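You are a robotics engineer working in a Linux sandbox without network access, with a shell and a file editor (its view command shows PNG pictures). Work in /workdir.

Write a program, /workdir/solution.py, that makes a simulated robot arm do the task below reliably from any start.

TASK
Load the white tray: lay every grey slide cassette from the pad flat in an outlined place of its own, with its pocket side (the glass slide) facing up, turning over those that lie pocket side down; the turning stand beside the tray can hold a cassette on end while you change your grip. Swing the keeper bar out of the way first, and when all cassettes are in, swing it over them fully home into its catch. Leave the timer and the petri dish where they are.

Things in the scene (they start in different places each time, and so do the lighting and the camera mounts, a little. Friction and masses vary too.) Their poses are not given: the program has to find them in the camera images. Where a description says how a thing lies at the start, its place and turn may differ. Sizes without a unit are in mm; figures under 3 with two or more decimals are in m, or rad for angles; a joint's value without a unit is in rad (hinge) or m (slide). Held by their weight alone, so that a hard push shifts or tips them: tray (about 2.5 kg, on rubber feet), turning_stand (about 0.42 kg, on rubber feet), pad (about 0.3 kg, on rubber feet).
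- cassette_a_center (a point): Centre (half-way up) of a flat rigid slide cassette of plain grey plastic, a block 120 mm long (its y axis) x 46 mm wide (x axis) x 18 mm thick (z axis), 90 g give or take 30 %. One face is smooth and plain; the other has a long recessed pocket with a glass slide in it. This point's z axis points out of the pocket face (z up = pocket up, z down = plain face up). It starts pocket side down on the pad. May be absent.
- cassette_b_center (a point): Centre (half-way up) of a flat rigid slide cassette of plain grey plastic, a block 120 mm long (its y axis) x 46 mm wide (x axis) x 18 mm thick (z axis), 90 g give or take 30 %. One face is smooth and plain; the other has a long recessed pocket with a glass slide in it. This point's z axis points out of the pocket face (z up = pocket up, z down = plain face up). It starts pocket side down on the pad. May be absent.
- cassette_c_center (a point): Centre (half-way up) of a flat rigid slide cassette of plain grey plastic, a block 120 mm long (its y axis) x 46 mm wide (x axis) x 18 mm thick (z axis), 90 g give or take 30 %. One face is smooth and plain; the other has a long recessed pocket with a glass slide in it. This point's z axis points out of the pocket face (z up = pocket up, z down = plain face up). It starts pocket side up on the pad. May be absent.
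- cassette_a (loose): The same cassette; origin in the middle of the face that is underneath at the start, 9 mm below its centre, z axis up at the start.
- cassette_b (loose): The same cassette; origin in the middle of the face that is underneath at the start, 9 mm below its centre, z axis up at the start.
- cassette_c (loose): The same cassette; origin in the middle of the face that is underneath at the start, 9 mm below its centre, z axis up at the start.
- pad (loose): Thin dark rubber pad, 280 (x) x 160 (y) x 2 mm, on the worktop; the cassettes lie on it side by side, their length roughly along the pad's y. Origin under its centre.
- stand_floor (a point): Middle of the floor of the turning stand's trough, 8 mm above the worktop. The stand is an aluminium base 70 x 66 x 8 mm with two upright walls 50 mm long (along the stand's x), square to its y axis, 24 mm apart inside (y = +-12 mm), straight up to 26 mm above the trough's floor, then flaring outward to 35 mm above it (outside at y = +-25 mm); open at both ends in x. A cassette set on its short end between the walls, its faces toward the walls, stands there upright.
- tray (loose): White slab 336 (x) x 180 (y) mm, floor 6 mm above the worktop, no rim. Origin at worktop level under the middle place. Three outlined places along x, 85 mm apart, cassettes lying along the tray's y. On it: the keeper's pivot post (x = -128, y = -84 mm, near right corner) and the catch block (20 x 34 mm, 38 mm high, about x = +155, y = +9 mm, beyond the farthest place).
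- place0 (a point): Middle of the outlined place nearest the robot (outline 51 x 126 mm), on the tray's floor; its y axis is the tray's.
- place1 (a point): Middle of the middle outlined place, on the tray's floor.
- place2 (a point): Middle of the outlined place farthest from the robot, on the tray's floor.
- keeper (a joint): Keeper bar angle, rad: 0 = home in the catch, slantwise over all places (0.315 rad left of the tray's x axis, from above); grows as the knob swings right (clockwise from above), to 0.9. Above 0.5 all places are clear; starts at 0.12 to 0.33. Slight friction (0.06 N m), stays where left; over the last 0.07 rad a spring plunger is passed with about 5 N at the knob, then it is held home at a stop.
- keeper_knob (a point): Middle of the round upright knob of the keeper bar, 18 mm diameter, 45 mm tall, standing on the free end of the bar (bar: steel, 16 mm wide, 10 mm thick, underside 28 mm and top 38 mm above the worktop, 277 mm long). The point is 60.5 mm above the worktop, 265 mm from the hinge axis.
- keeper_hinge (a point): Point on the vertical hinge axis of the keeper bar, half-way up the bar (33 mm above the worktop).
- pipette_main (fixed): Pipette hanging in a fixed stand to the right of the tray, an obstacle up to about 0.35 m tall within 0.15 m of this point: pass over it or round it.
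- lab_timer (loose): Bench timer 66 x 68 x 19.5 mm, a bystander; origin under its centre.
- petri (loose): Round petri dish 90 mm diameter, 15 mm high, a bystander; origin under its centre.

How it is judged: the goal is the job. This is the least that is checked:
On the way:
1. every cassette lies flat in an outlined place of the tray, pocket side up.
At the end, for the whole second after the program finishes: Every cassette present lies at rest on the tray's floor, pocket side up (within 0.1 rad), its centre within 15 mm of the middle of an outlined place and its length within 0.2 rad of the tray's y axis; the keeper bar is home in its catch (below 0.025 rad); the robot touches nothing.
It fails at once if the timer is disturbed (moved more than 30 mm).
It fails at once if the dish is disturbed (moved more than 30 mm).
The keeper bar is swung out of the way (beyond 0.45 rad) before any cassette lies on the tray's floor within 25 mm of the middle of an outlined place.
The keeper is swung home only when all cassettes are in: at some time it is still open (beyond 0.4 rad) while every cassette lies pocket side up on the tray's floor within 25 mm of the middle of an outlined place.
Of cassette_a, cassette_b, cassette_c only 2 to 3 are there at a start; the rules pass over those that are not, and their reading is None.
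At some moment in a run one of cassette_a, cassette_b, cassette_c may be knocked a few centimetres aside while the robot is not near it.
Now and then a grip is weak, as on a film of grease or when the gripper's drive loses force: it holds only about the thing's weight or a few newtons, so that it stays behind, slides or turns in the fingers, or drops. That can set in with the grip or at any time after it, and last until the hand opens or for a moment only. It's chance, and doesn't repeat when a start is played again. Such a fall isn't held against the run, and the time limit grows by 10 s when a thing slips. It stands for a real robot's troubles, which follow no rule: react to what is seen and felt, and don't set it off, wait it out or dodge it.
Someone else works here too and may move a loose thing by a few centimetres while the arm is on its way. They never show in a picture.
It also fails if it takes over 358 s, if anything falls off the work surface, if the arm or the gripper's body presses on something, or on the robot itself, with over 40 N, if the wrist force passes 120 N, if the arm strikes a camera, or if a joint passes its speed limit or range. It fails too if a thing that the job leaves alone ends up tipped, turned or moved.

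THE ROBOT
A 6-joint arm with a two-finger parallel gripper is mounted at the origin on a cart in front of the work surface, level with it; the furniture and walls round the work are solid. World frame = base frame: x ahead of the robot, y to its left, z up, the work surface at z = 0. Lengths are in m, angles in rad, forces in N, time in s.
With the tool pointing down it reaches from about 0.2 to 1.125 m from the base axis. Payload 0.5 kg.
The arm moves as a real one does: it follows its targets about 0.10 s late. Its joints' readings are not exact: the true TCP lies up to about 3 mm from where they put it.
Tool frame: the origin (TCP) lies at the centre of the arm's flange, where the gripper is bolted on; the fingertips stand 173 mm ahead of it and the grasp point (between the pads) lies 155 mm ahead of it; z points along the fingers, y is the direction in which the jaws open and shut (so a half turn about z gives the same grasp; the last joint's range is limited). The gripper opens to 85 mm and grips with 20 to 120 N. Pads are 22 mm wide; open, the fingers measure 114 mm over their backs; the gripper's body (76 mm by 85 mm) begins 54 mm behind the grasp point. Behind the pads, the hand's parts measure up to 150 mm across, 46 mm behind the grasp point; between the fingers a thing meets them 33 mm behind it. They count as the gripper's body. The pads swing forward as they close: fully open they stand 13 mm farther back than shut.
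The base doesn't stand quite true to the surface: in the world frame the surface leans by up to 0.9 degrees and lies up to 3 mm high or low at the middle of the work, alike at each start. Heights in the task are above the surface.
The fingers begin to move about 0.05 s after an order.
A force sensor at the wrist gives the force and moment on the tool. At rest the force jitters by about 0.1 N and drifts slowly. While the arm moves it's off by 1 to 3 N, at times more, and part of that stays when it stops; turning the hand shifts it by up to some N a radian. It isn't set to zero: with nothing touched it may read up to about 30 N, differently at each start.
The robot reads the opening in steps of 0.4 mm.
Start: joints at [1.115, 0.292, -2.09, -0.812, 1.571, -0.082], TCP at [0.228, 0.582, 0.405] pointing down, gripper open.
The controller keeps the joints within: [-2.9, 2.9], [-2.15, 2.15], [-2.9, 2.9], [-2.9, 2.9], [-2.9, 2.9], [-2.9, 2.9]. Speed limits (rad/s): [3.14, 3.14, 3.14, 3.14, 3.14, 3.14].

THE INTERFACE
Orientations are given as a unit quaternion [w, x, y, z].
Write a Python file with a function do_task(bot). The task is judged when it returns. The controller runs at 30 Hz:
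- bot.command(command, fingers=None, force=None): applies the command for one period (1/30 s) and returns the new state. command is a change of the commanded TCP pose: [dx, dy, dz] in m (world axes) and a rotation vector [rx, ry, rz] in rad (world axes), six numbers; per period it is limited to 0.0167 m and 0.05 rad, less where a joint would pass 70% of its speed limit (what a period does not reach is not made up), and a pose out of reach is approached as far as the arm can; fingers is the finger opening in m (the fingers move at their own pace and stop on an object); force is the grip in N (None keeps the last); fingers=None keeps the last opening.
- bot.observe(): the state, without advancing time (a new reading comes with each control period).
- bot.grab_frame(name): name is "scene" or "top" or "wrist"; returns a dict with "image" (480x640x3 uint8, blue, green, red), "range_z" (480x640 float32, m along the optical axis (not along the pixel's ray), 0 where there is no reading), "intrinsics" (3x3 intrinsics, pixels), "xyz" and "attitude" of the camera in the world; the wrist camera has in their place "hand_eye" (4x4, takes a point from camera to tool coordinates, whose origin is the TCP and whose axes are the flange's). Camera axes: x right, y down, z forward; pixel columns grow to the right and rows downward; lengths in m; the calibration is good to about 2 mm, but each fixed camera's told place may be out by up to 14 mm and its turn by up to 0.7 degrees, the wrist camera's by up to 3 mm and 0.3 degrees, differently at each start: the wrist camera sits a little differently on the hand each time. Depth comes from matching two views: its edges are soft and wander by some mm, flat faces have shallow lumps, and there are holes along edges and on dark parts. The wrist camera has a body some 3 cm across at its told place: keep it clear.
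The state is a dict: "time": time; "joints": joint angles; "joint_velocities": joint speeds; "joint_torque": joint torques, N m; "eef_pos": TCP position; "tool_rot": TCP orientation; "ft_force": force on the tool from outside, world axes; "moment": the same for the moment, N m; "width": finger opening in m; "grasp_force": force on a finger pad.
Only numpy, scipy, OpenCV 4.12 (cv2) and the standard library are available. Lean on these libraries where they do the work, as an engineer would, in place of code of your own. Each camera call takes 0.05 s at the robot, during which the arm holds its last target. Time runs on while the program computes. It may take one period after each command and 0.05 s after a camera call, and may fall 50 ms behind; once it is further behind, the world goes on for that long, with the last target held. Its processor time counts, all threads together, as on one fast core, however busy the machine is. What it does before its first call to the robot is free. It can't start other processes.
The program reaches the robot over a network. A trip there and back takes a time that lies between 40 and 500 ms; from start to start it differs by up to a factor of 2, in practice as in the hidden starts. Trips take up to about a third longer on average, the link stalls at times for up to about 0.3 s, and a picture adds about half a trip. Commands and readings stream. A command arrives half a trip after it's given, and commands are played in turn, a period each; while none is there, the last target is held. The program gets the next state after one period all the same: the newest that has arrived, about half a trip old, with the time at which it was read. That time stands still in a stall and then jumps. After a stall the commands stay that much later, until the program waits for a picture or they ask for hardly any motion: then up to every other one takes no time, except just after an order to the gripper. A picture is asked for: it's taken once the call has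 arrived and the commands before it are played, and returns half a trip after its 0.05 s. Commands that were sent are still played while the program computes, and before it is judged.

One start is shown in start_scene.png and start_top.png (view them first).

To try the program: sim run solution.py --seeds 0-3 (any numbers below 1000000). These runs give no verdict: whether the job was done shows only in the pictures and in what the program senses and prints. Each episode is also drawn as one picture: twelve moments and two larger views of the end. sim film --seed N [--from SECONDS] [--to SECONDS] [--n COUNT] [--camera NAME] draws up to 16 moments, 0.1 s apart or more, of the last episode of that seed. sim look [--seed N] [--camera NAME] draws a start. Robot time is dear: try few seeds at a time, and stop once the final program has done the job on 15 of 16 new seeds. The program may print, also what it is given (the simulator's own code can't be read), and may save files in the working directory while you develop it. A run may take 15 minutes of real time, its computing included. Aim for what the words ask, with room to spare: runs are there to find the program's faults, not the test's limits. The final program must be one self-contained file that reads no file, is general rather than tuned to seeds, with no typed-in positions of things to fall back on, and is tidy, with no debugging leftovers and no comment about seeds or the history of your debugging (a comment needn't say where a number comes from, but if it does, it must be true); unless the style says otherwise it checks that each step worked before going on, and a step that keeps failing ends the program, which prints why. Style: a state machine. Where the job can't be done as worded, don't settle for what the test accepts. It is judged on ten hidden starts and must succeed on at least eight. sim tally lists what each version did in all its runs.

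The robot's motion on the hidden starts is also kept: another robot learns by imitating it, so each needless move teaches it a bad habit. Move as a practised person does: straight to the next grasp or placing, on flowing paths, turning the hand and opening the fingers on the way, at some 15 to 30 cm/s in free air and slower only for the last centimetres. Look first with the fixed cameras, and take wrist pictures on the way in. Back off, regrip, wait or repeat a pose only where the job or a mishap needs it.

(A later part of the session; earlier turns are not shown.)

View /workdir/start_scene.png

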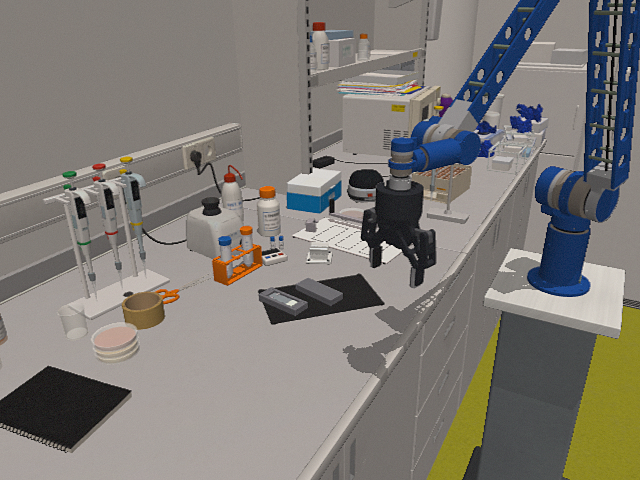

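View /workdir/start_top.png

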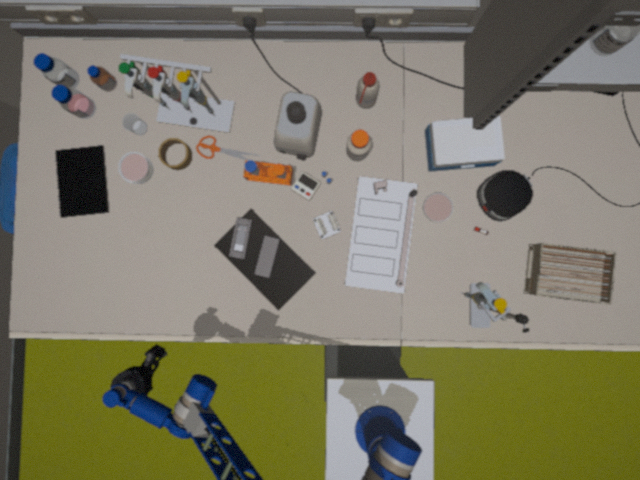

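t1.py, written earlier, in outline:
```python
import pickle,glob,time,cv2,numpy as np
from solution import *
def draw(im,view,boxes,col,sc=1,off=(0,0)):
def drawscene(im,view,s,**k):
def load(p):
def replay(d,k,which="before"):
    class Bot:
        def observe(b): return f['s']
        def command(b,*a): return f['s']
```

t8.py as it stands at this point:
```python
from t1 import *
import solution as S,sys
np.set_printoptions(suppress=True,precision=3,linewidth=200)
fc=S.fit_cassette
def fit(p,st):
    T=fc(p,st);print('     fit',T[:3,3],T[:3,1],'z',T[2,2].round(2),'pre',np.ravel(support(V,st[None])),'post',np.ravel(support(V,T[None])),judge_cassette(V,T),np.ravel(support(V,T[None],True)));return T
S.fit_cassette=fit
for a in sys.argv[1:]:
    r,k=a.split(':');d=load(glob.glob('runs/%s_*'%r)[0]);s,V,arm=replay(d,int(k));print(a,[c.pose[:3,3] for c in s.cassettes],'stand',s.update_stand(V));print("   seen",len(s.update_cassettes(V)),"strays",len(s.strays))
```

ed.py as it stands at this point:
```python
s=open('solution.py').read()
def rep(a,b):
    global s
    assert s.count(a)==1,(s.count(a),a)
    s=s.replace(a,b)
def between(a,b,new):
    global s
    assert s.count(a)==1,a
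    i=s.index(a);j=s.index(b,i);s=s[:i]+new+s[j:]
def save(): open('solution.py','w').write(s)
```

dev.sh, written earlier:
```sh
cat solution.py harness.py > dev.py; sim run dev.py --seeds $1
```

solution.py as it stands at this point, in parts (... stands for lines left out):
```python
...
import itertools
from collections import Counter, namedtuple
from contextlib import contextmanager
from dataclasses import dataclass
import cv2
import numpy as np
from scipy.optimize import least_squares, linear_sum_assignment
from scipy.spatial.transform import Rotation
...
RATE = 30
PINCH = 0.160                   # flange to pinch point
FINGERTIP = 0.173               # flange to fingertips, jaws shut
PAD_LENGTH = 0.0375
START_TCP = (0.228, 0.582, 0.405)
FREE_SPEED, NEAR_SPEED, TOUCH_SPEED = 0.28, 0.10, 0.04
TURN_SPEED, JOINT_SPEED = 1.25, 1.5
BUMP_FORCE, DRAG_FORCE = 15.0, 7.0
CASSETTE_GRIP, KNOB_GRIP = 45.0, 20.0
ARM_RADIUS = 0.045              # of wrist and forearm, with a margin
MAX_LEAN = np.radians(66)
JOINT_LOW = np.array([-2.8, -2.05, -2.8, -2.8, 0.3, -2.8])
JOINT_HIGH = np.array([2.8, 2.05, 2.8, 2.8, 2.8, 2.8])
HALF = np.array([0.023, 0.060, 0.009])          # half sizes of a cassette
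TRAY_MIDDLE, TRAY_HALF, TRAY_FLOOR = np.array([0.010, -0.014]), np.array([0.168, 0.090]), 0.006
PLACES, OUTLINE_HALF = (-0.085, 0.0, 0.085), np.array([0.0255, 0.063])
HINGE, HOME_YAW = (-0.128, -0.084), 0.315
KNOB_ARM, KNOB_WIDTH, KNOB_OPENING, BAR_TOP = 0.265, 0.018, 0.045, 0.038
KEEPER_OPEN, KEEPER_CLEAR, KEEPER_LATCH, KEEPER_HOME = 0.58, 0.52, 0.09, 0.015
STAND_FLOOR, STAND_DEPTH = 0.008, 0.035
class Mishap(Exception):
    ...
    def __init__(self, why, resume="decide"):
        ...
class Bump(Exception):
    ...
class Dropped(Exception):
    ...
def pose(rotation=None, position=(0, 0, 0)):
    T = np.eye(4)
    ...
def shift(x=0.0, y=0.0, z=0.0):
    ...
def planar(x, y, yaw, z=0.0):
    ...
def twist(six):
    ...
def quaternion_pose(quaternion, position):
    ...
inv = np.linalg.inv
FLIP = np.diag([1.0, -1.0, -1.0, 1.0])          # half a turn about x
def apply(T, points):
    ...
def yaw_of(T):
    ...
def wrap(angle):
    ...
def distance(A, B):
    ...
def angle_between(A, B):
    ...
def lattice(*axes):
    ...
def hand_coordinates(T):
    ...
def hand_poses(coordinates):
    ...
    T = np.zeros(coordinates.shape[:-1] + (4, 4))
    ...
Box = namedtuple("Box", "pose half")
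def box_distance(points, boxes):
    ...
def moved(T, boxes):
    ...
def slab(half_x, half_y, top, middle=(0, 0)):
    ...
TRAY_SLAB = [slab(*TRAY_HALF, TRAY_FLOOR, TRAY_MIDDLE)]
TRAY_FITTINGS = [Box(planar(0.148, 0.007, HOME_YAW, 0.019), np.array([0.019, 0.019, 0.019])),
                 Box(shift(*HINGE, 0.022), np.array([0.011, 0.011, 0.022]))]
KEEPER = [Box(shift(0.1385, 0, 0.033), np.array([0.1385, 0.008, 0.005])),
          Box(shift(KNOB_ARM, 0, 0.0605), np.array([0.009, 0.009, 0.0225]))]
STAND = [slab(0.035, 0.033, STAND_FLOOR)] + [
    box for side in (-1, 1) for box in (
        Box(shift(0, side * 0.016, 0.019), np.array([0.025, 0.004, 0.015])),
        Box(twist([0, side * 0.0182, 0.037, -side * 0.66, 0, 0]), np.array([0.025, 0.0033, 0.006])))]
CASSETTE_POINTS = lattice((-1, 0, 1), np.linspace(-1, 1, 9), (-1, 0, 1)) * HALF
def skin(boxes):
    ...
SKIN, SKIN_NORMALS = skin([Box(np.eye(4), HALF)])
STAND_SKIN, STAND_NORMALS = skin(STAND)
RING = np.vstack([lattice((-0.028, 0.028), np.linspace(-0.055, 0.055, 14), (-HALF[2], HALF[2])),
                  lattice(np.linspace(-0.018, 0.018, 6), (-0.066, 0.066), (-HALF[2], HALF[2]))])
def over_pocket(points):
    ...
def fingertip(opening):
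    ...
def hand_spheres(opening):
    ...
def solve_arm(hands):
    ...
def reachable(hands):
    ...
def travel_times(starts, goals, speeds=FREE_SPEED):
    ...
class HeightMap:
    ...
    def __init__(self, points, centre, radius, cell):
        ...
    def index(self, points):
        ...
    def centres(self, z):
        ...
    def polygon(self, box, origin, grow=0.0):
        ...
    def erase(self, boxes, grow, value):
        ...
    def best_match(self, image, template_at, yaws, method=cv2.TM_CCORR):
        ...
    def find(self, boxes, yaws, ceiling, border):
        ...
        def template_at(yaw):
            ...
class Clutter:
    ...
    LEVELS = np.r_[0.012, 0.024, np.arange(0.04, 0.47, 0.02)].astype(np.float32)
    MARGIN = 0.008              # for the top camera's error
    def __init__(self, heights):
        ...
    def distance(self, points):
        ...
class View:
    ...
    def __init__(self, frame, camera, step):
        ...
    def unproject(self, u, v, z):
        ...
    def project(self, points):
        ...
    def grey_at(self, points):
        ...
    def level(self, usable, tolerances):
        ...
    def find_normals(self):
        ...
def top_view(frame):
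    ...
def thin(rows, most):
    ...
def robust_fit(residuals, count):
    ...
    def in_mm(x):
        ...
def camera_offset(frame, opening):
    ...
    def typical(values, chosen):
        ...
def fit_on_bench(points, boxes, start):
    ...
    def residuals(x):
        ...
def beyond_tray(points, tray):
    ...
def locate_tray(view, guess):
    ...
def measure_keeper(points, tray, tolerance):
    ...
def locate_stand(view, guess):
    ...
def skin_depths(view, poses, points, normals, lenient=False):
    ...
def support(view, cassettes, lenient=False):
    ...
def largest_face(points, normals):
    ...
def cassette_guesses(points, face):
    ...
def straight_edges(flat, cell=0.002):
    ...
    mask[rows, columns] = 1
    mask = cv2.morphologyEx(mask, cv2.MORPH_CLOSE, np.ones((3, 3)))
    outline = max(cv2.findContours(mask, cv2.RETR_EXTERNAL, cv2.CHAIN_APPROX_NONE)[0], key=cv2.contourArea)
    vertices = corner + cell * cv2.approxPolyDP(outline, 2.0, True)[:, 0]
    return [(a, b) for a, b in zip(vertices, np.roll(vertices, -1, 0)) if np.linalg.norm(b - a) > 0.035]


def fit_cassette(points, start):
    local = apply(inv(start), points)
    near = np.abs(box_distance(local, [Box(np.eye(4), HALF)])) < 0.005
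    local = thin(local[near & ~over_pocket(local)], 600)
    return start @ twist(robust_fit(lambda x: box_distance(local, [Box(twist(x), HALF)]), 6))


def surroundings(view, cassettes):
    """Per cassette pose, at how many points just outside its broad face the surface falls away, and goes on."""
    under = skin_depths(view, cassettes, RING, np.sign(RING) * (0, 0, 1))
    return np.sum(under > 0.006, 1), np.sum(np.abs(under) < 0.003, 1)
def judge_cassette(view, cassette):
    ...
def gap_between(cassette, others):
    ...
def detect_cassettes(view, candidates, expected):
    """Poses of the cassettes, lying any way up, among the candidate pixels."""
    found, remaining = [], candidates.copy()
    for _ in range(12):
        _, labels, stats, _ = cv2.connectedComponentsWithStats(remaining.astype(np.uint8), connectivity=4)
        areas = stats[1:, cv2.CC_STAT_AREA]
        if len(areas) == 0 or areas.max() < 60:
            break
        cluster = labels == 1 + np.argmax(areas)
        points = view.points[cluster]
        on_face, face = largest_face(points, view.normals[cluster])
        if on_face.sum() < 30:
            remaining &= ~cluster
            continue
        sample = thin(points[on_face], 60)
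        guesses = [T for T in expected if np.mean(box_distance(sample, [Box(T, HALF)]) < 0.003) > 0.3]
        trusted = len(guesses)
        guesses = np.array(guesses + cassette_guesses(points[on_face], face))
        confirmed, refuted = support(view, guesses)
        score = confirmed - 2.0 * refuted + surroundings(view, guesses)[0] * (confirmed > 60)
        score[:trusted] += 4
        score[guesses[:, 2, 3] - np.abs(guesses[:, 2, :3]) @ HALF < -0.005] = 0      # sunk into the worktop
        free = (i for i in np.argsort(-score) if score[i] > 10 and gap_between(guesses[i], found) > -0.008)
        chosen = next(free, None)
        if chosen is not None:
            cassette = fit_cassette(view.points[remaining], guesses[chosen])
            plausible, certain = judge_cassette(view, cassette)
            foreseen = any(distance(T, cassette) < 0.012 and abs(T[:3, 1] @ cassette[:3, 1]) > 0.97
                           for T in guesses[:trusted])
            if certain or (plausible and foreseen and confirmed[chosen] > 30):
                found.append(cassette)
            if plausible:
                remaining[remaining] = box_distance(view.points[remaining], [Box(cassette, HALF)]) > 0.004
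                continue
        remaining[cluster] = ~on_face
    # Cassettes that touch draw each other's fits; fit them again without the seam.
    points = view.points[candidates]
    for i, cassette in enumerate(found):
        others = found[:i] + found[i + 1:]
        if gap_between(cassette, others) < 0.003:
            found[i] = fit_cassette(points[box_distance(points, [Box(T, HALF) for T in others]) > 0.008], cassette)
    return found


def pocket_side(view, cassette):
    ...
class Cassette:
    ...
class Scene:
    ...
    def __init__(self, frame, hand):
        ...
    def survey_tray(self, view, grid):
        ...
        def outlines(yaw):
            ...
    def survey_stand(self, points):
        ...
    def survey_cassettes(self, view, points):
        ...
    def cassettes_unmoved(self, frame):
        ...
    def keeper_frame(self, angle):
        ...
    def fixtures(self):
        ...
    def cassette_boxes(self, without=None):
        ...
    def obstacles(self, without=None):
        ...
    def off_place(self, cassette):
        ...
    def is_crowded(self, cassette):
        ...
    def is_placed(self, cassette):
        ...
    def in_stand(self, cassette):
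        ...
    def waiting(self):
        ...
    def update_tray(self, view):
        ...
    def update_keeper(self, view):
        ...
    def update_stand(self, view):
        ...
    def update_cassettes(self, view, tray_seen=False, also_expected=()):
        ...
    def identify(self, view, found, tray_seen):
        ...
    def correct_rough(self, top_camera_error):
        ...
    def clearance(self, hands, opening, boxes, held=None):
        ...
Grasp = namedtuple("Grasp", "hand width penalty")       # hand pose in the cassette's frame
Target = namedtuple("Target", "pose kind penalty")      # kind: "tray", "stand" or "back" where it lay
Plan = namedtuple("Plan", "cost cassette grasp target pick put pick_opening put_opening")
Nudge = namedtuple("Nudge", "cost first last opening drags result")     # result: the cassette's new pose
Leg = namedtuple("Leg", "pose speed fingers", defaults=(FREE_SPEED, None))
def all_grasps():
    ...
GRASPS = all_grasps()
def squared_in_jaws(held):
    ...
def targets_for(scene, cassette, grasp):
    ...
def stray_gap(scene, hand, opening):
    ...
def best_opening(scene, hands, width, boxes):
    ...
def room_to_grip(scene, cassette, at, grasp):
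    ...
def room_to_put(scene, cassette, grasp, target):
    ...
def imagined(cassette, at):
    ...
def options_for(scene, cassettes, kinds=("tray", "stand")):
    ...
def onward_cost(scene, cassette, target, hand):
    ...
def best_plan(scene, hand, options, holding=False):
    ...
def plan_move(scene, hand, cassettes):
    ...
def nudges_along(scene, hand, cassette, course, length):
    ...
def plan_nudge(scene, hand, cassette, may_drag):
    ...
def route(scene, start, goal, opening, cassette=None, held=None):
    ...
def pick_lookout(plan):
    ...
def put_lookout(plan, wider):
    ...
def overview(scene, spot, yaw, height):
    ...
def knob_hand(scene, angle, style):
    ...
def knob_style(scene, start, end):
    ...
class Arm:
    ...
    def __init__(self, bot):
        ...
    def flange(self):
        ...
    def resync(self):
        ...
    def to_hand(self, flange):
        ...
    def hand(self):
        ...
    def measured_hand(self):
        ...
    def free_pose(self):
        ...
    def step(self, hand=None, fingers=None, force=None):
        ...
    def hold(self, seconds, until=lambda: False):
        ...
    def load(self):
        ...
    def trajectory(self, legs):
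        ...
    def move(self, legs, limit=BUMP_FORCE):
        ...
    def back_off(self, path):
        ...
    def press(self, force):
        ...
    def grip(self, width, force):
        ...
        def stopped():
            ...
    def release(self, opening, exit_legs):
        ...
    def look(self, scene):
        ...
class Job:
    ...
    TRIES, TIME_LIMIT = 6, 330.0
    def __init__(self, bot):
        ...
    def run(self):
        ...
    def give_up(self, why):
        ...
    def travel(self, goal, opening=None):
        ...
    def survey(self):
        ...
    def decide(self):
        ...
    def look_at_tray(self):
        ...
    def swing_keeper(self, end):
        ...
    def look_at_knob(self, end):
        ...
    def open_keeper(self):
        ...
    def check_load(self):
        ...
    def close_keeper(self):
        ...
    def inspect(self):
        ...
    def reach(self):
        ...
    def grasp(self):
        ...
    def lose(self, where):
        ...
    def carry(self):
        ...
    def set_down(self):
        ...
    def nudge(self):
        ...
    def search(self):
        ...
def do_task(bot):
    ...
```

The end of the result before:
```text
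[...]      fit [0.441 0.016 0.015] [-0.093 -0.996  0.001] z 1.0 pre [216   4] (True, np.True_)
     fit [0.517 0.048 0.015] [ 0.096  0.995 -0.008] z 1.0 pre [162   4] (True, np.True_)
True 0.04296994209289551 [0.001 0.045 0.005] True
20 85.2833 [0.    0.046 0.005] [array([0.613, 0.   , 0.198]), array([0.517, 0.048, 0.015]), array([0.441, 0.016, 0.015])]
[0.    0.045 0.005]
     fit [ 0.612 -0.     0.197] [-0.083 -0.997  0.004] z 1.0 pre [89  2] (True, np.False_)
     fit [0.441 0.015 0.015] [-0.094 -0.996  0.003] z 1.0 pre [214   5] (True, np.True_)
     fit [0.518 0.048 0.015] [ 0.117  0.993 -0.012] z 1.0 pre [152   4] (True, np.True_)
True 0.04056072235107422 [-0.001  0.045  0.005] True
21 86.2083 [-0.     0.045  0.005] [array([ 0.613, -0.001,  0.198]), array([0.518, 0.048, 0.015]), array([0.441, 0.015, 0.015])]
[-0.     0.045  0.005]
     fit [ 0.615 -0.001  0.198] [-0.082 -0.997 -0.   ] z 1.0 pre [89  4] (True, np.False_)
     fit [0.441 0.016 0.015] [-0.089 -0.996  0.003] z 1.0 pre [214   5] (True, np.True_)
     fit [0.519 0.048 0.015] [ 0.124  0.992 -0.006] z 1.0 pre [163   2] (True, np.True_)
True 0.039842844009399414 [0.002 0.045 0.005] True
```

```bash
cd /workdir && sh dev.sh 15 && sh dev.sh 17 && sh dev.sh 10
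```

```text
seed 15: ran (60.25 s, 1.98 s of it while the program computed)
  peaks (forces smoothed over 0.04 s; joint_speed as a share of its limit): {'wrist_N': 14.18, 'joint_speed': 0.45}; upsets: ['cassette_c knocked at 37.6 s']
  printed:
    30.7 s, reach: the cassette is not where it was
    34.6 s, reach: the cassette needs another grip
    Done after 58.8 s: 2 cassettes in, keeper home.
    /workdir/runs/22_2604.pkl keeper 0.0023 [[-0.7, 1.0, 14.9, -0.011, 1], [-86.3, 1.5, 14.8, -0.005, 1]]
seed 15 drawn, picture: /workdir/pics/film_31_15.png
1 run
seed 17: ran (110.58 s, 4.08 s of it while the program computed)
  peaks (forces smoothed over 0.04 s; joint_speed as a share of its limit): {'wrist_N': 13.26, 'joint_speed': 0.48}; upsets: ['cassette_b knocked at 69.4 s']
  printed:
    25.0 s, carry: can't make out the cassette in the jaws and its target
    43.6 s, carry: the cassette slipped out of the jaws
    70.0 s, inspect: a cassette is not in its place
    81.9 s, nudge: a cassette was hemmed in and had to be nudged
    86.6 s, carry: the cassette slipped out of the jaws
    Done after 109.1 s: 3 cassettes in, keeper home.
    /workdir/runs/23_2625.pkl keeper -0.0011 [[86.8, -1.8, 15.1, 0.036, 1], [-0.4, -0.7, 15.1, 0.003, 1], [-88.0, 1.9, 15.0, -0.001, 1]]
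seed 17 drawn, picture: /workdir/pics/film_32_17.png
1 run
seed 10: ran (50.13 s, 1.58 s of it while the program computed)
  peaks (forces smoothed over 0.04 s; joint_speed as a share of its limit): {'wrist_N': 9.38, 'joint_speed': 0.45}; upsets: ['cassette_b knocked at 17.9 s']
  printed:
    23.4 s, carry: the cassette slipped out of the jaws
    Done after 48.7 s: 2 cassettes in, keeper home.
    /workdir/runs/24_2661.pkl keeper -0.0000 [[-86.1, 0.6, 14.9, -0.007, 1], [-0.7, 0.4, 15.1, -0.007, 1]]
seed 10 drawn, picture: /workdir/pics/film_33_10.png
1 run
```

```bash
cd /workdir && python3 show.py runs/23_* | tail -60; python3 show.py runs/22_* | tail -40
```

View /workdir/pics/film_32_17.png

```text
0.0 survey 
0.0 open_keeper 
7.9 reach [362.  350.   16.1] [-7.  0.  0.] open 0.06 tray
11.8 grasp [377.2 332.1  16.4] [-2. -0.  0.] open 0.068 tray
13.5 carry 
16.1 set_down [528.1   7.5  19.8] [-95.  -0.   0.] open 0.068 tray
17.4 reach [391.1 422.5  20.8] [  2. -35.  -0.] open 0.068 stand
20.5 grasp [390.2 422.6  20.7] [  2. -35.  -0.] open 0.068 stand
22.1 carry 
25.0 PRINT 25.0 s, carry: can't make out the cassette in the jaws and its target
25.0 carry 
26.4 set_down [456.4 238.5  97.7] [-41.  55.   0.] open 0.068 stand
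28.2 reach [442.3 250.7  96. ] [-41. -55.   0.] open 0.068 tray
31.4 grasp [443.6 250.6  96.3] [-41. -55.  -1.] open 0.068 tray
32.9 carry 
36.5 set_down [444.5  41.8  25.9] [85. 35.  0.] open 0.068 tray
37.8 reach [463.7 510.1  20.6] [186. -35.  -0.] open 0.068 stand
41.2 grasp [466.6 509.   20.7] [185. -35.  -0.] open 0.068 stand
42.8 carry 
43.6 PRINT 43.6 s, carry: the cassette slipped out of the jaws
43.6 reach [466.6 509.   20.7] [185. -35.  -0.] open 0.068 stand
45.9 grasp [465.7 508.1  20.8] [185. -35.   0.] open 0.068 stand
47.5 carry 
50.2 set_down [443.  247.9  97.2] [139.  55.  -0.] open 0.068 stand
51.7 reach [456.4 236.3 113. ] [139. -55.   0.] open 0.068 tray
54.8 grasp [458.8 238.9 113.2] [138. -55.   2.] open 0.068 tray
56.4 carry 
59.3 set_down [617.   43.3  26. ] [85. 35.  0.] open 0.068 tray
60.8 check_load 
63.8 close_keeper 
67.7 inspect 
70.0 PRINT 70.0 s, inspect: a cassette is not in its place
70.0 open_keeper 
75.3 nudge 
81.9 PRINT 81.9 s, nudge: a cassette was hemmed in and had to be nudged
81.9 reach [570.7  78.   20.4] [-95.   0.   0.] open 0.068 tray
83.8 grasp [573.3  76.3  20.4] [-95.   0.   0.] open 0.068 tray
85.6 carry 
86.6 PRINT 86.6 s, carry: the cassette slipped out of the jaws
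86.6 reach [573.3  76.3  20.4] [-95.   0.   0.] open 0.068 tray
88.8 grasp [568.5  75.8  20.4] [-96.   0.   0.] open 0.068 tray
90.5 carry 
92.2 set_down [616.8  40.2  19.6] [-95.  -0.   0.] open 0.068 tray
93.5 reach [515.3   7.5  20.2] [-94.  -0.   0.] open 0.06 tray
95.7 grasp [515.3   7.4  20.3] [-93.   0.  -0.] open 0.06 tray
97.3 carry 
98.6 set_down [528.    7.1  20. ] [-95.   0.  -0.] open 0.068 tray
99.8 check_load 
102.8 close_keeper 
106.5 inspect 
109.1 PRINT Done after 109.1 s: 3 cassettes in, keeper home.
109.1 PRINT /workdir/runs/23_2625.pkl keeper -0.0011 [[86.8, -1.8, 15.1, 0.036, 1], [-0.4, -0.7, 15.1, 0.003, 1], [-88.0, 1.9, 15.0, -0.001, 1]]
0.0 survey 
0.0 open_keeper 
7.7 reach [394.  422.   16.1] [-7.  0.  0.] open 0.068 tray
12.4 grasp [396.1 414.8  16.3] [-2. -0. -0.] open 0.06 tray
14.0 carry 
17.1 set_down [543.9 -64.4  20. ] [87. -0. -0.] open 0.068 tray
18.4 reach [483.1 484.8  20.6] [178. -35.   0.] open 0.068 stand
21.9 grasp [483.2 483.9  20.7] [178. -35.  -0.] open 0.068 stand
23.4 carry 
26.1 set_down [485.4 305.8  96. ] [120.  55.  -0.] open 0.068 stand
27.7 reach [494.7 289.4  96. ] [120. -55.   0.] open 0.068 tray
30.7 PRINT 30.7 s, reach: the cassette is not where it was
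30.7 search 
32.5 reach [484.1 304.3  95.8] [119.  54.   0.] open 0.068 stand
34.6 PRINT 34.6 s, reach: the cassette needs another grip
34.6 reach [492.9 288.6  95. ] [119. -55.   1.] open 0.068 tray
37.3 grasp [498.2 290.5  95.8] [119. -55.   1.] open 0.068 tray
38.8 carry 
41.4 set_down [458.8 -30.9  26.5] [86. 35. -0.] open 0.068 tray
42.8 reach [ 609.8 -100.1   19.8] [86. -0.  1.] open 0.068 tray
45.0 grasp [ 610.2 -102.    20.1] [86. -0. -0.] open 0.068 tray
46.7 carry 
48.2 set_down [543.  -65.1  20.5] [87. -0. -0.] open 0.068 tray
49.5 check_load 
52.7 close_keeper 
56.5 inspect 
58.8 PRINT Done after 58.8 s: 2 cassettes in, keeper home.
58.8 PRINT /workdir/runs/22_2604.pkl keeper 0.0023 [[-0.7, 1.0, 14.9, -0.011, 1], [-86.3, 1.5, 14.8, -0.005, 1]]
```

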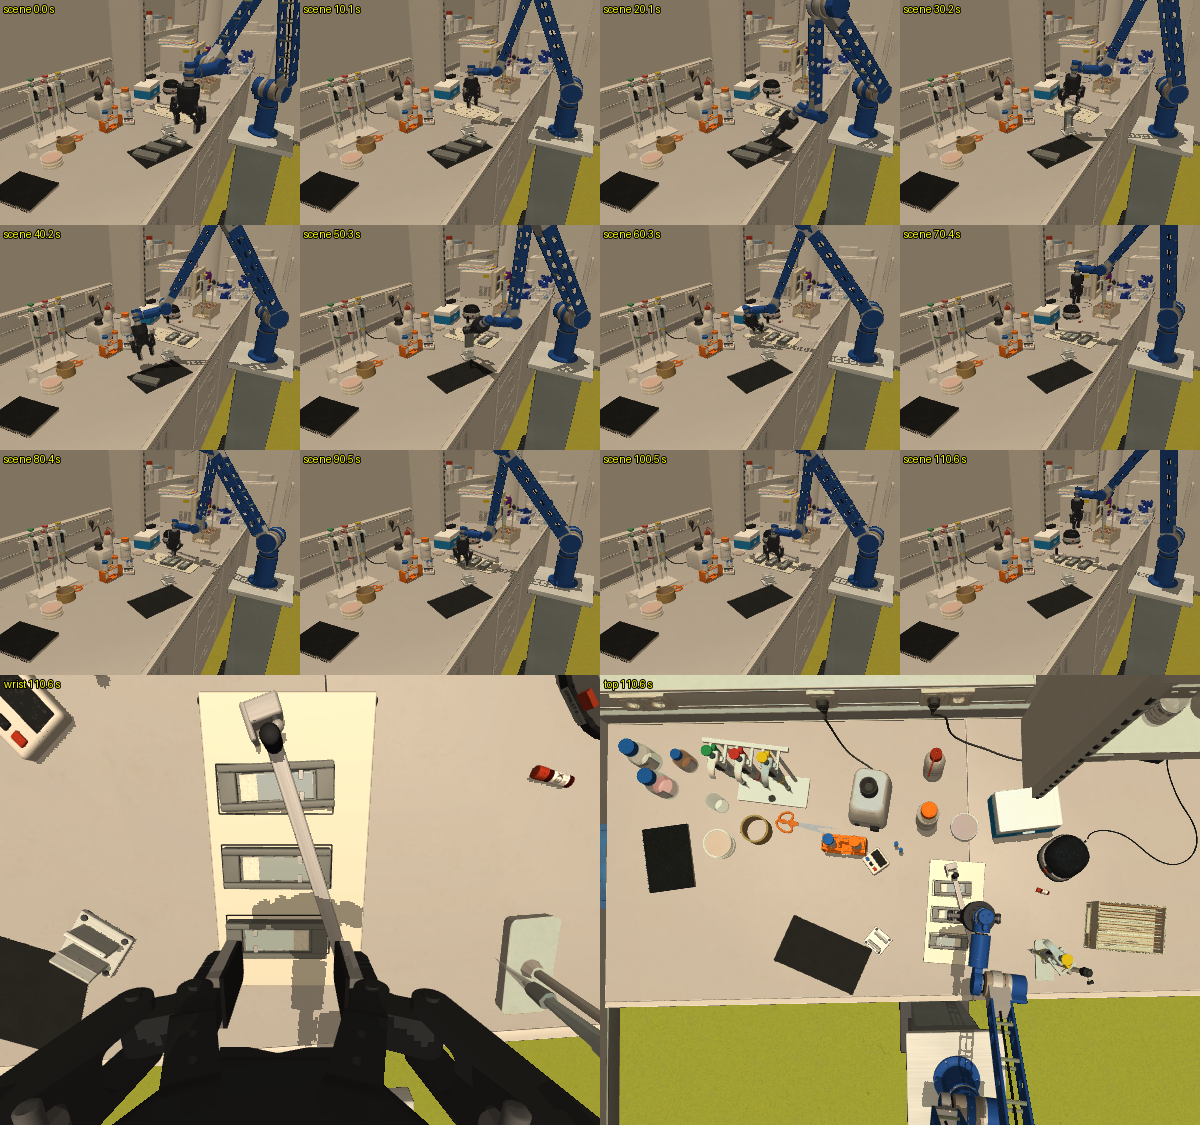

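```bash
cd /workdir && python3 - <<'E'
from t1 import *
for r in (22,23):
    d=load(glob.glob('runs/%d_*'%r)[0]);print([(k,round(s['time'],1)) for k,s in enumerate(d['shots'])])
E
python3 t8.py 22:5 23:4; python3 show.py runs/22_* 4 9 >/dev/null; cat show.py
```

View /tmp/a.png

```text
[(0, 5.2), (1, 12.4), (2, 17.1), (3, 21.9), (4, 26.1), (5, 30.7), (6, 32.5), (7, 34.6), (8, 37.3), (9, 41.4), (10, 45.0), (11, 48.2), (12, 52.7), (13, 58.8)]
[(0, 4.9), (1, 11.8), (2, 16.1), (3, 20.5), (4, 25.0), (5, 26.4), (6, 31.4), (7, 36.5), (8, 41.2), (9, 45.9), (10, 50.2), (11, 54.8), (12, 59.3), (13, 63.8), (14, 70.0), (15, 71.9), (16, 77.8), (17, 83.8), (18, 88.8), (19, 92.2), (20, 95.7), (21, 98.6), (22, 102.8), (23, 109.1)]
22:5 [array([ 0.544, -0.064,  0.015]), array([0.49 , 0.298, 0.068])] stand True
     fit [0.49  0.297 0.068] [0.003 0.    1.   ] z -0.0 pre [136  11] post [133  20] (False, False) [138  11]
     fit [0.49  0.297 0.068] [ 0.006 -0.006  1.   ] z -0.01 pre [136  11] post [137  19] (False, False) [136  13]
     fit [0.49  0.296 0.068] [ 0.004 -0.008  1.   ] z -0.01 pre [136  11] post [134  23] (False, False) [140  16]
   seen 0 strays 0
23:4 [array([0.439, 0.507, 0.011]), array([0.528, 0.007, 0.015]), array([0.418, 0.424, 0.011])] stand True
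     fit [0.438 0.507 0.011] [0.996 0.087 0.   ] z -1.0 pre [195  22] post [197  15] (True, np.True_) [150   0]
   seen 1 strays 0
import sys
from t1 import *
d=load(sys.argv[1]);print('\n'.join(d['trace']))
A=[]
for k,sh in enumerate(d['shots']):
    f=d['frames'][sh['i']];a=sh['after'];s=Scene.__new__(Scene);s.tray,s.keeper,s.stand=a['tray'],a['keeper'],a['stand'];s.cassettes=[Cassette(*c) for c in a['cassettes']]
    v=View(f,sh['camera'],8);im=f['image'].copy();drawscene(im,v,s);cv2.putText(im,'%d %s %.1f'%(k,f['state'],f['s']['time']),(5,470),0,.7,(0,255,255),2);A.append(im)
if len(sys.argv)>2: A=A[int(sys.argv[2]):int(sys.argv[3])]
n=3 if len(A)<=9 else 4
while len(A)%n: A.append(A[0]*0)
im=np.vstack([np.hstack(A[i:i+n]) for i in range(0,len(A),n)]);cv2.imwrite('/tmp/a.png',cv2.resize(im,None,fx=3/n,fy=3/n,interpolation=cv2.INTER_AREA))
L=d['log'];t=np.array([l[0]['time'] for l in L]);F=np.array([l[0]['ft_force'] for l in L]);F-=F[0]
sp=np.array([l[0]['eef_pos']+.16*quaternion_pose(l[0]['tool_rot'],(0,0,0))[:3,2] for l in L])
im=np.full((900,1900,3),255,'uint8');X=t/t[-1]*1880
def pl(y,y0,sc,c): cv2.line(im,(0,y0),(1900,y0),(200,)*3);cv2.polylines(im,[np.c_[X,y0-y*sc].astype('i4')],False,c)
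for i,c in enumerate([(0,0,255),(0,160,0),(255,0,0)]): pl(F[:,i],150,10,c)
pl(np.array([l[0]['width'] for l in L]),450,2000,(0,0,0));pl(np.array([l[0]['grasp_force'] for l in L]),450,2,(0,0,255));pl(sp[:,2],880,1500,(255,0,0))
pl(np.r_[0,np.linalg.norm(np.diff(sp,axis=0),axis=1)/np.maximum(np.diff(t),.033)],880,1000,(0,150,0))
for x in d['trace']:
    x=x.split();u=int(float(x[0])/t[-1]*1880)
    if x[1]!='decide': cv2.line(im,(u,0),(u,900),(220,)*3);cv2.putText(im,x[1][:5]+x[0],(u,480+(u//7%3)*14),0,.4,0)
cv2.imwrite('/tmp/b.png',im)
```

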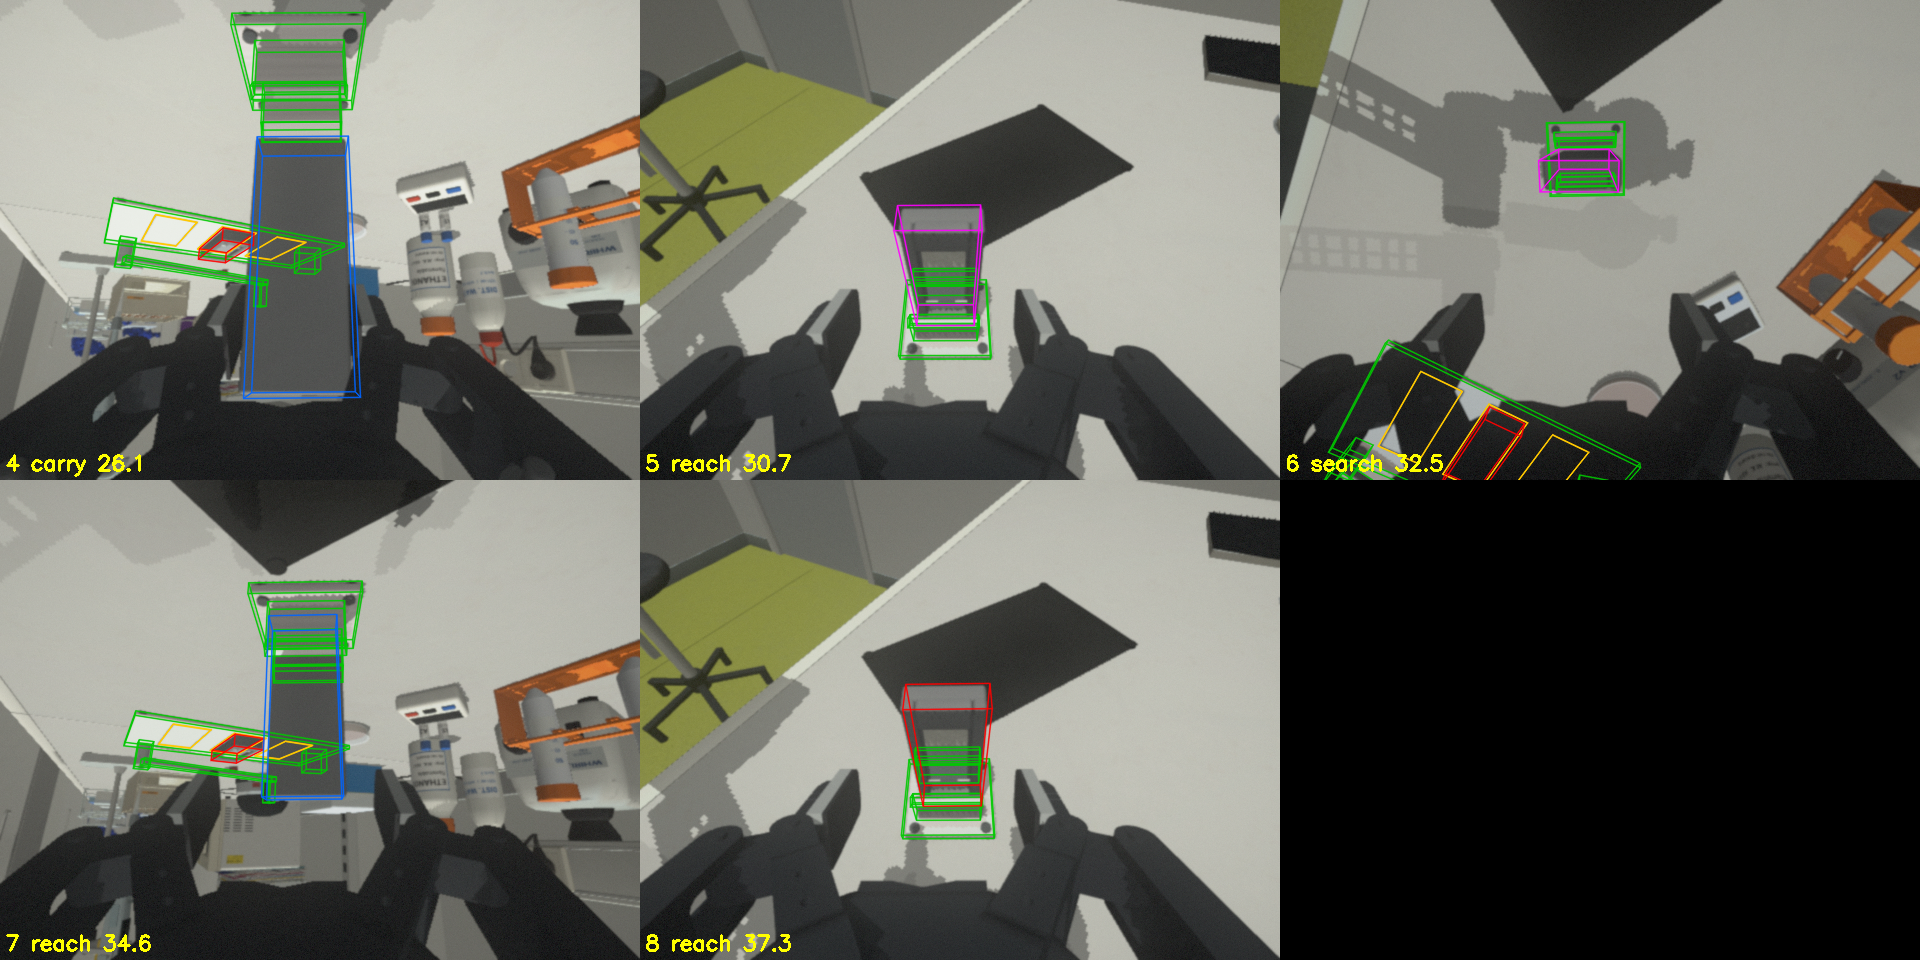

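```bash
cd /workdir && cat > t15.py <<'E'
from t1 import *
import solution as S,sys
np.set_printoptions(suppress=True,precision=1,linewidth=200)
jc=S.judge_cassette
rows=[]
def j(V,T):
    r=jc(V,T);u=skin_depths(V,T[None],SKIN,SKIN_NORMALS,True)[0];al=np.where(over_pocket(SKIN),.0075,.003)
    c=(np.abs(skin_depths(V,T[None],SKIN,SKIN_NORMALS)[0]-.001)<.004).sum()
    if verbose: print(r,c,np.c_[SKIN[u>=al],u[u>=al]]*1e3)
    rows.append((cur,c,(u>=al).sum(),r,T[:3,3]))
    return r
S.judge_cassette=j
verbose=True
for a in sys.argv[1:]:
    cur=a;r,k=a.split(':');d=load(glob.glob('runs/%s_*'%r)[0]);s,V,arm=replay(d,int(k));s.update_stand(V);s.update_cassettes(V)
E
python3 t15.py 22:5 22:8 | head -80;  python3 show.py runs/23_* 3 9 >/dev/null
```

View /tmp/a.png

```text
(False, False) 132 [[-20.5 -21.2   9.    4.9]
 [-20.5 -15.1   9.    5.7]
 [-20.5  -9.1   9.    4.1]
 [-20.5   3.    9.    9.3]
 [-20.5   9.1   9.   22.8]
 [-20.5  15.1   9.   39.1]
 [-20.5  21.2   9.    3.6]
 [-20.5  27.2   9.   13.6]
 [-20.5  33.3   9.   22.3]
 [-20.5  39.3   9.    3.5]
 [-20.5  51.4   9.   21.8]]
(False, False) 134 [[-20.5  60.    6.5 117.8]
 [-20.5 -21.2   9.    4.6]
 [-20.5 -15.1   9.    8.2]
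 [-20.5  -9.1   9.    4.1]
 [-20.5  -3.    9.    5.4]
 [-20.5   3.    9.    9.7]
 [-20.5   9.1   9.   22.5]
 [-20.5  15.1   9.   38.7]
 [-20.5  21.2   9.    3.8]
 [-20.5  27.2   9.   13.7]
 [-20.5  33.3   9.   27. ]
 [-20.5  39.3   9.   10.4]
 [-20.5  51.4   9.   21.7]]
(False, False) 124 [[-20.5  60.   -6.5  17.2]
 [-20.5  60.    6.5 117.8]
 [-20.5 -21.2   9.    4.9]
 [-20.5 -15.1   9.    5.7]
 [-20.5  -9.1   9.    4.2]
 [-20.5  -3.    9.    5.5]
 [-20.5   3.    9.    9.7]
 [-20.5   9.1   9.   22.6]
 [-20.5  15.1   9.   38.8]
 [-20.5  21.2   9.    3.9]
 [-20.5  27.2   9.   33.3]
 [-20.5  33.3   9.   49.1]
 [-20.5  39.3   9.   10.5]
 [-20.5  45.4   9.   61.8]
 [-20.5  51.4   9.   21.8]
 [-20.5  57.5   9.   72. ]]
(True, np.True_) 132 []
```

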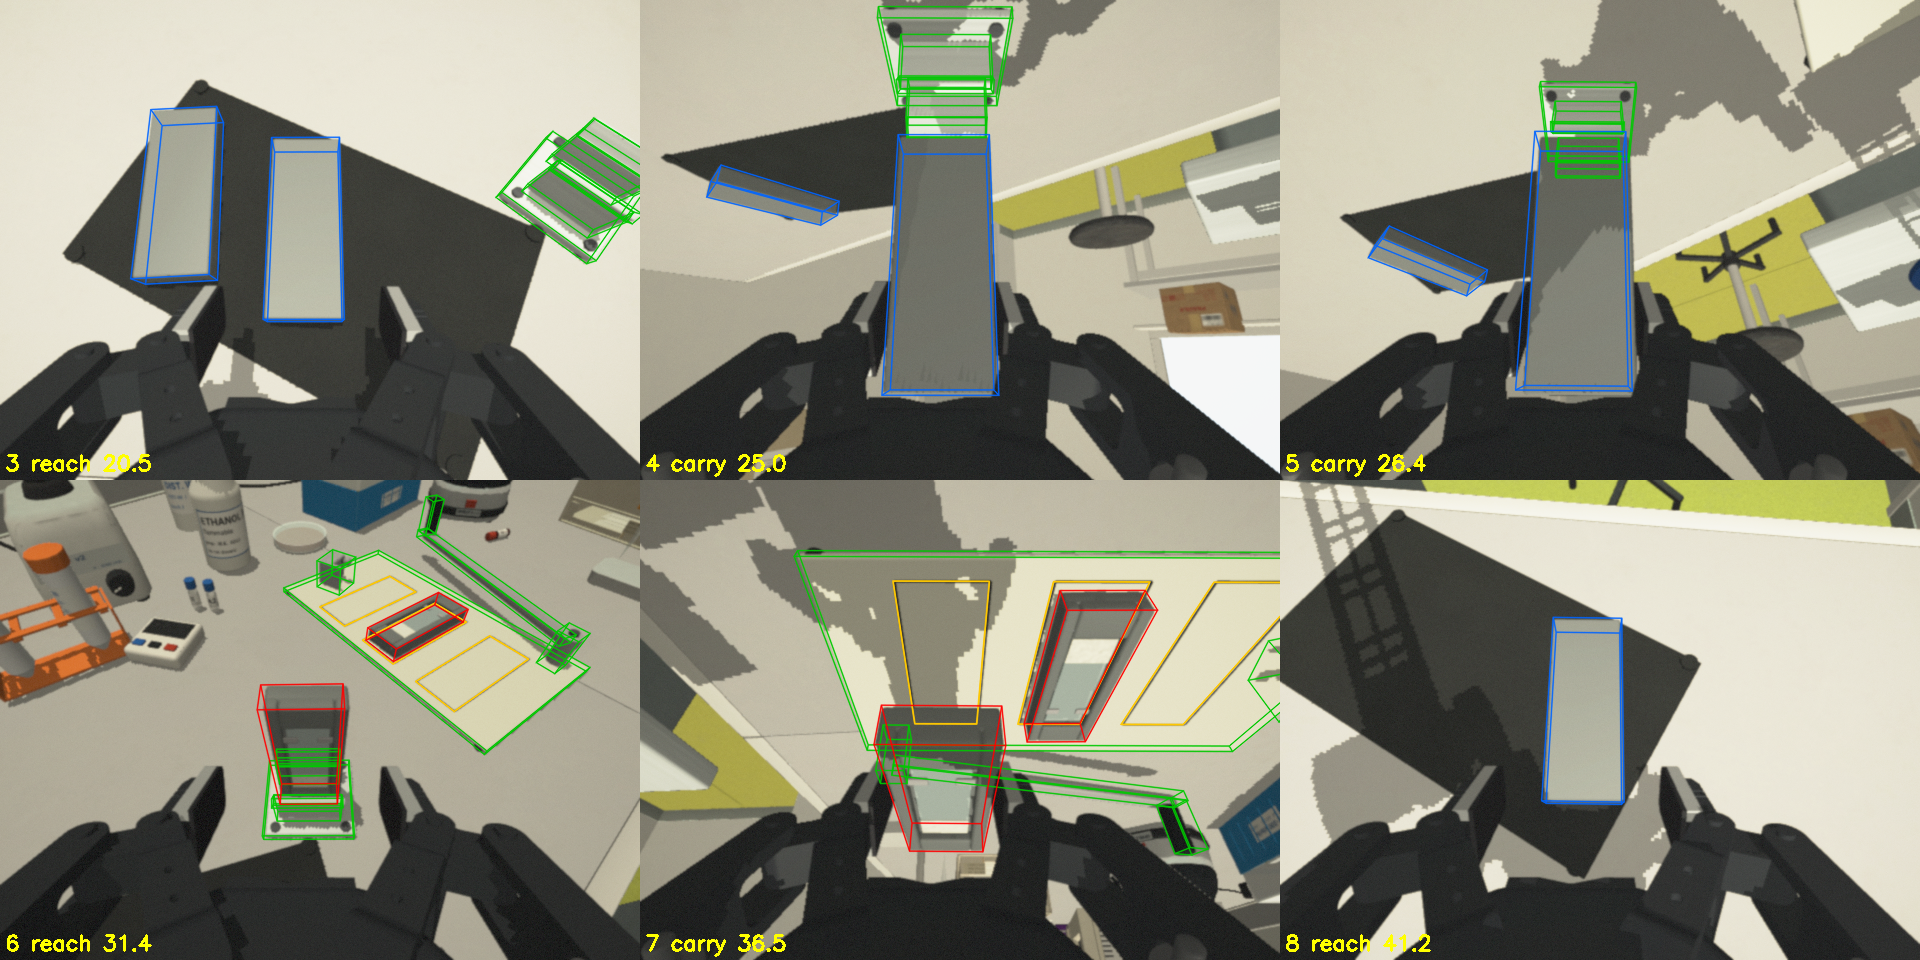

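```bash
cd /workdir && python3 - <<'E'
exec(open('t15.py').read().split("for a in sys")[0])
cur=0
d=load(glob.glob('runs/23_*')[0]);s,V,arm=replay(d,4,'after');print(s.update_stand(V));print(len(s.update_cassettes(V)))
E
```

```text
True
(False, False) 133 [[-20.5 -57.5   9.    7.2]
 [-14.6 -57.5   9.    9. ]
 [ -8.8 -57.5   9.    5.5]
 [ -2.9 -57.5   9.    5.8]
 [  2.9 -57.5   9.    3.8]
 [  8.8 -57.5   9.   14.1]
 [ 14.6 -57.5   9.    5.6]
 [ 20.5 -57.5   9.   82.8]
 [ 20.5  -9.1   9.   45.4]]
(True, np.True_) 200 []
1
```

```bash
cd /workdir && cp solution.py old.py && python3 - <<'E'
from ed import *
rep('''def fit_cassette(points, start):
    local = apply(inv(start), points)
    near = np.abs(box_distance(local, [Box(np.eye(4), HALF)])) < 0.005
    local = thin(local[near & ~over_pocket(local)], 600)
    return start @ twist(robust_fit(lambda x: box_distance(local, [Box(twist(x), HALF)]), 6))
''','''def fit_cassette(view, points, start):
    local = apply(inv(start), points)
    near = np.abs(box_distance(local, [Box(np.eye(4), HALF)])) < 0.005
    local = thin(local[near & ~over_pocket(local)], 600)
    fitted = start @ twist(robust_fit(lambda x: box_distance(local, [Box(twist(x), HALF)]), 6))
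    # The points stop short of a face's edges: slide the fit along the face until it overhangs nothing.
    slides = lattice((0, -0.002, 0.002), (0, -0.002, 0.002), [0])
    trials = fitted @ np.array([shift(*slide) for slide in slides])
    return trials[np.argmin(support(view, trials)[1] + 4 * np.count_nonzero(slides, 1))]
''')
rep("fit_cassette(view.points[remaining], guesses[chosen])","fit_cassette(view, view.points[remaining], guesses[chosen])")
rep("""            found[i] = fit_cassette(points[box_distance(points, [Box(T, HALF) for T in others]) > 0.008], cassette)
""","""            own = box_distance(points, [Box(T, HALF) for T in others]) > 0.008
            found[i] = fit_cassette(view, points[own], cassette)
""")
save()
E
cat > t16.py <<'E'
from t1 import *
import solution as S,old as O,sys
np.set_printoptions(suppress=True,precision=1,linewidth=200)
dc=S.detect_cassettes;jc=O.judge_cassette
n=[0,0]
def both(V,c,e):
    a=O.detect_cassettes(V,c,e);b=dc(V,c,e);n[0]+=len(a)
    if len(a)!=len(b): print(cur,'count',len(a),len(b),[T[:3,3]*1e3 for T in a],[T[:3,3]*1e3 for T in b])
    else:
        for A in a:
            B=min(b,key=lambda B:distance(A,B))
            if distance(A,B)>.001: n[1]+=1;print(cur,(inv(A)@B)[:3,3]*1e3,np.ravel(support(V,np.array([A,B]))))
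    return b
S.detect_cassettes=both
for r in sys.argv[1:]:
    d=load(glob.glob('runs/%s_*'%r)[0])
    for k,sh in enumerate(d['shots']):
        st=d['frames'][sh['i']]['state']
        if st in('open_keeper','check_load'): continue
        cur=(r,k,st);s,V,arm=replay(d,k,'after' if st=='carry' else 'before');s.tray=sh['after']['tray'];s.stand=sh['after']['stand'];s.keeper=sh['after']['keeper'];s.update_cassettes(V)
print(n)
E
python3 t16.py 14 15 16 17 18 20 21 22 23 24
```

```text
('14', 1, 'reach') [ 0. -2.  0.] [154 159   6   0]
('14', 4, 'carry') [-2.  2. -0.] [139 160  11   0]
('14', 5, 'reach') [-2.  2.  0.] [137 158  19   1]
('14', 6, 'carry') [ 0. -2.  0.] [231 236  12   6]
('15', 3, 'reach') [ 2.  0. -0.] [133 150  12   5]
('15', 7, 'carry') [ 2.  0. -0.] [137 151  12   4]
('15', 8, 'reach') [ 0. -2. -0.] [153 159   5   0]
('16', 1, 'reach') [ 0. -2.  0.] [208 210   6   1]
('16', 1, 'reach') [ 0. -2.  0.] [153 158   7   2]
('16', 2, 'carry') [-2.  0.  0.] [121 135   7   1]
('16', 5, 'reach') [ 2.  0. -0.] [135 156  12   3]
('16', 7, 'reach') [-0.  2.  0.] [208 218  10   0]
('16', 7, 'reach') [0. 2. 0.] [149 158   7   1]
('16', 8, 'carry') [-2.  0.  0.] [129 135   6   1]
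('16', 9, 'reach') [2. 0. 0.] [224 231   9   4]
('16', 12, 'reach') [ 2.  0. -0.] [138 156  14   1]
('16', 12, 'reach') [-0.  2.  0.] [173 180  10   4]
('17', 4, 'reach') [0. 2. 0.] [153 160   7   0]
('17', 7, 'carry') [-2.  0.  0.] [137 156   7   2]
('17', 7, 'carry') [-2. -0.  0.] [149 151   5   0]
('17', 8, 'reach') [ 2.  2. -0.] [136 154  16   1]
('18', 1, 'reach') [ 0. -2.  0.] [149 158  10   1]
('18', 4, 'carry') [0. 2. 0.] [137 141   9   3]
('18', 5, 'reach') [2. 0. 0.] [136 154  11   6]
('20', 1, 'reach') [-0. -2.  0.] [150 155   9   3]
('20', 3, 'reach') [0. 2. 0.] [153 160   5   0]
('20', 3, 'reach') [-2.  0. -0.] [230 237  14   7]
('20', 4, 'reach') [ 0. -2.  0.] [154 157   6   0]
('20', 5, 'carry') [ 0. -2.  0.] [142 151  14   7]
('20', 6, 'reach') [ 2. -2. -0.] [137 157  14   1]
('20', 7, 'carry') [-0.  2. -0.] [192 198   9   2]
('20', 8, 'reach') [0. 2. 0.] [152 159   8   0]
('20', 10, 'reach') [-0. -2. -0.] [150 158   7   1]
('20', 10, 'reach') [2. 0. 0.] [170 177  13   7]
('20', 13, 'inspect') [-2.  0.  0.] [210 215  10   4]
('20', 14, 'inspect') [2. 0. 0.] [189 197  11   6]
('21', 1, 'reach') [-0.  2. -0.] [152 158   7   0]
('21', 2, 'carry') [2. 0. 0.] [119 133   6   0]
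('21', 5, 'reach') [ 2. -0.  0.] [139 154  12   5]
('21', 8, 'carry') [ 2. -0. -0.] [139 152   7   1]
('21', 8, 'carry') [-2.  0.  0.] [221 228  19  13]
('21', 8, 'carry') [-0. -2. -0.] [228 231  13   6]
('21', 9, 'reach') [ 2. -2.  0.] [136 148  17   4]
('21', 10, 'carry') [0. 2. 0.] [220 225   9   4]
('21', 12, 'inspect') [-2.  0.  0.] [187 195  12   3]
('21', 16, 'carry') [ 0. -2.  0.] [86 96  8  0]
('21', 18, 'carry') [ 2. -0.  0.] [85 87  6  1]
('21', 18, 'carry') [-2.  0.  0.] [205 214  12   6]
('21', 18, 'carry') [2. 0. 0.] [146 149   5   0]
('21', 19, 'carry') [ 0. -2.  0.] [86 96  6  0]
('21', 19, 'carry') [ 2. -0.  0.] [159 163   7   1]
('21', 20, 'carry') [0. 2. 0.] [209 214  11   6]
('21', 20, 'carry') [2. 0. 0.] [156 162   8   0]
('21', 21, 'carry') [0. 2. 0.] [211 217   9   2]
('22', 1, 'reach') [-0. -2.  0.] [207 214  12   6]
('22', 1, 'reach') [0. 2. 0.] [152 158   7   2]
('22', 2, 'carry') [-2. -0. -0.] [121 132   7   0]
('22', 3, 'reach') [ 0. -2.  0.] [153 159   7   0]
('22', 5, 'reach') count 0 1 [] [array([491.5, 297.7,  65.7])]
('22', 6, 'search') [ 0. -2.  0.] [68 64 22 16]
('22', 8, 'reach') [-2.  -0.1 -0.2] [138 147  11   8]
('22', 9, 'carry') [-2.  0.  0.] [220 231  22  12]
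('22', 10, 'reach') [0. 2. 0.] [149 156  10   3]
('23', 1, 'reach') [ 0. -2. -0.] [210 217   8   0]
('23', 1, 'reach') [-2.  2.  0.] [143 159  14   0]
('23', 2, 'carry') [ 2. -0.  0.] [121 133  10   0]
('23', 3, 'reach') [ 0. -2.  0.] [220 219   6   1]
('23', 4, 'carry') count 1 2 [array([437.5, 507.1,  11. ])] [array([458.6, 241.2, 127.6]), array([437.5, 507.1,  11. ])]
('23', 6, 'reach') [2. 0. 0.] [133 152  14   3]
('23', 7, 'carry') [ 0. -2.  0.] [235 241   8   3]
('23', 10, 'carry') [ 2.  2. -0.] [139 159  15   0]
('23', 11, 'reach') [ 2.  2. -0.] [134 152  15   2]
('23', 12, 'carry') [0. 2. 0.] [155 159   9   2]
('23', 14, 'inspect') [-2.1  0.8  0.4] [116 125  18  10]
('23', 16, 'nudge') [-2.5  0.2  0.1] [148 154  20   5]
('23', 17, 'reach') [-0.1 -2.2 -0. ] [151 157   9   1]
('23', 18, 'reach') count 2 3 [array([563.7,  31.1,  15.3]), array([441.6,  14.4,  15.3])] [array([565.3,  32.9,  15.4]), array([441.6,  14.4,  15.3]), array([518.8,   5. ,  15. ])]
('23', 19, 'carry') [-2.  0. -0.] [135 151  13   3]
('23', 19, 'carry') [-0.  2. -0.] [209 219   9   0]
('23', 19, 'carry') [-0. -2.  0.] [211 220   9   0]
('23', 20, 'reach') [-0. -2.  0.] [151 159   8   1]
('24', 1, 'reach') [0. 2. 0.] [151 160   8   0]
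('24', 2, 'carry') [ 2. -0.  0.] [122 132   9   0]
('24', 4, 'reach') [ 0. -2.  0.] [153 160   7   0]
('24', 5, 'carry') [-2.  2.  0.] [138 156  15   3]
('24', 6, 'reach') [ 2. -0.  0.] [137 154  14   5]
[236, 83]
```

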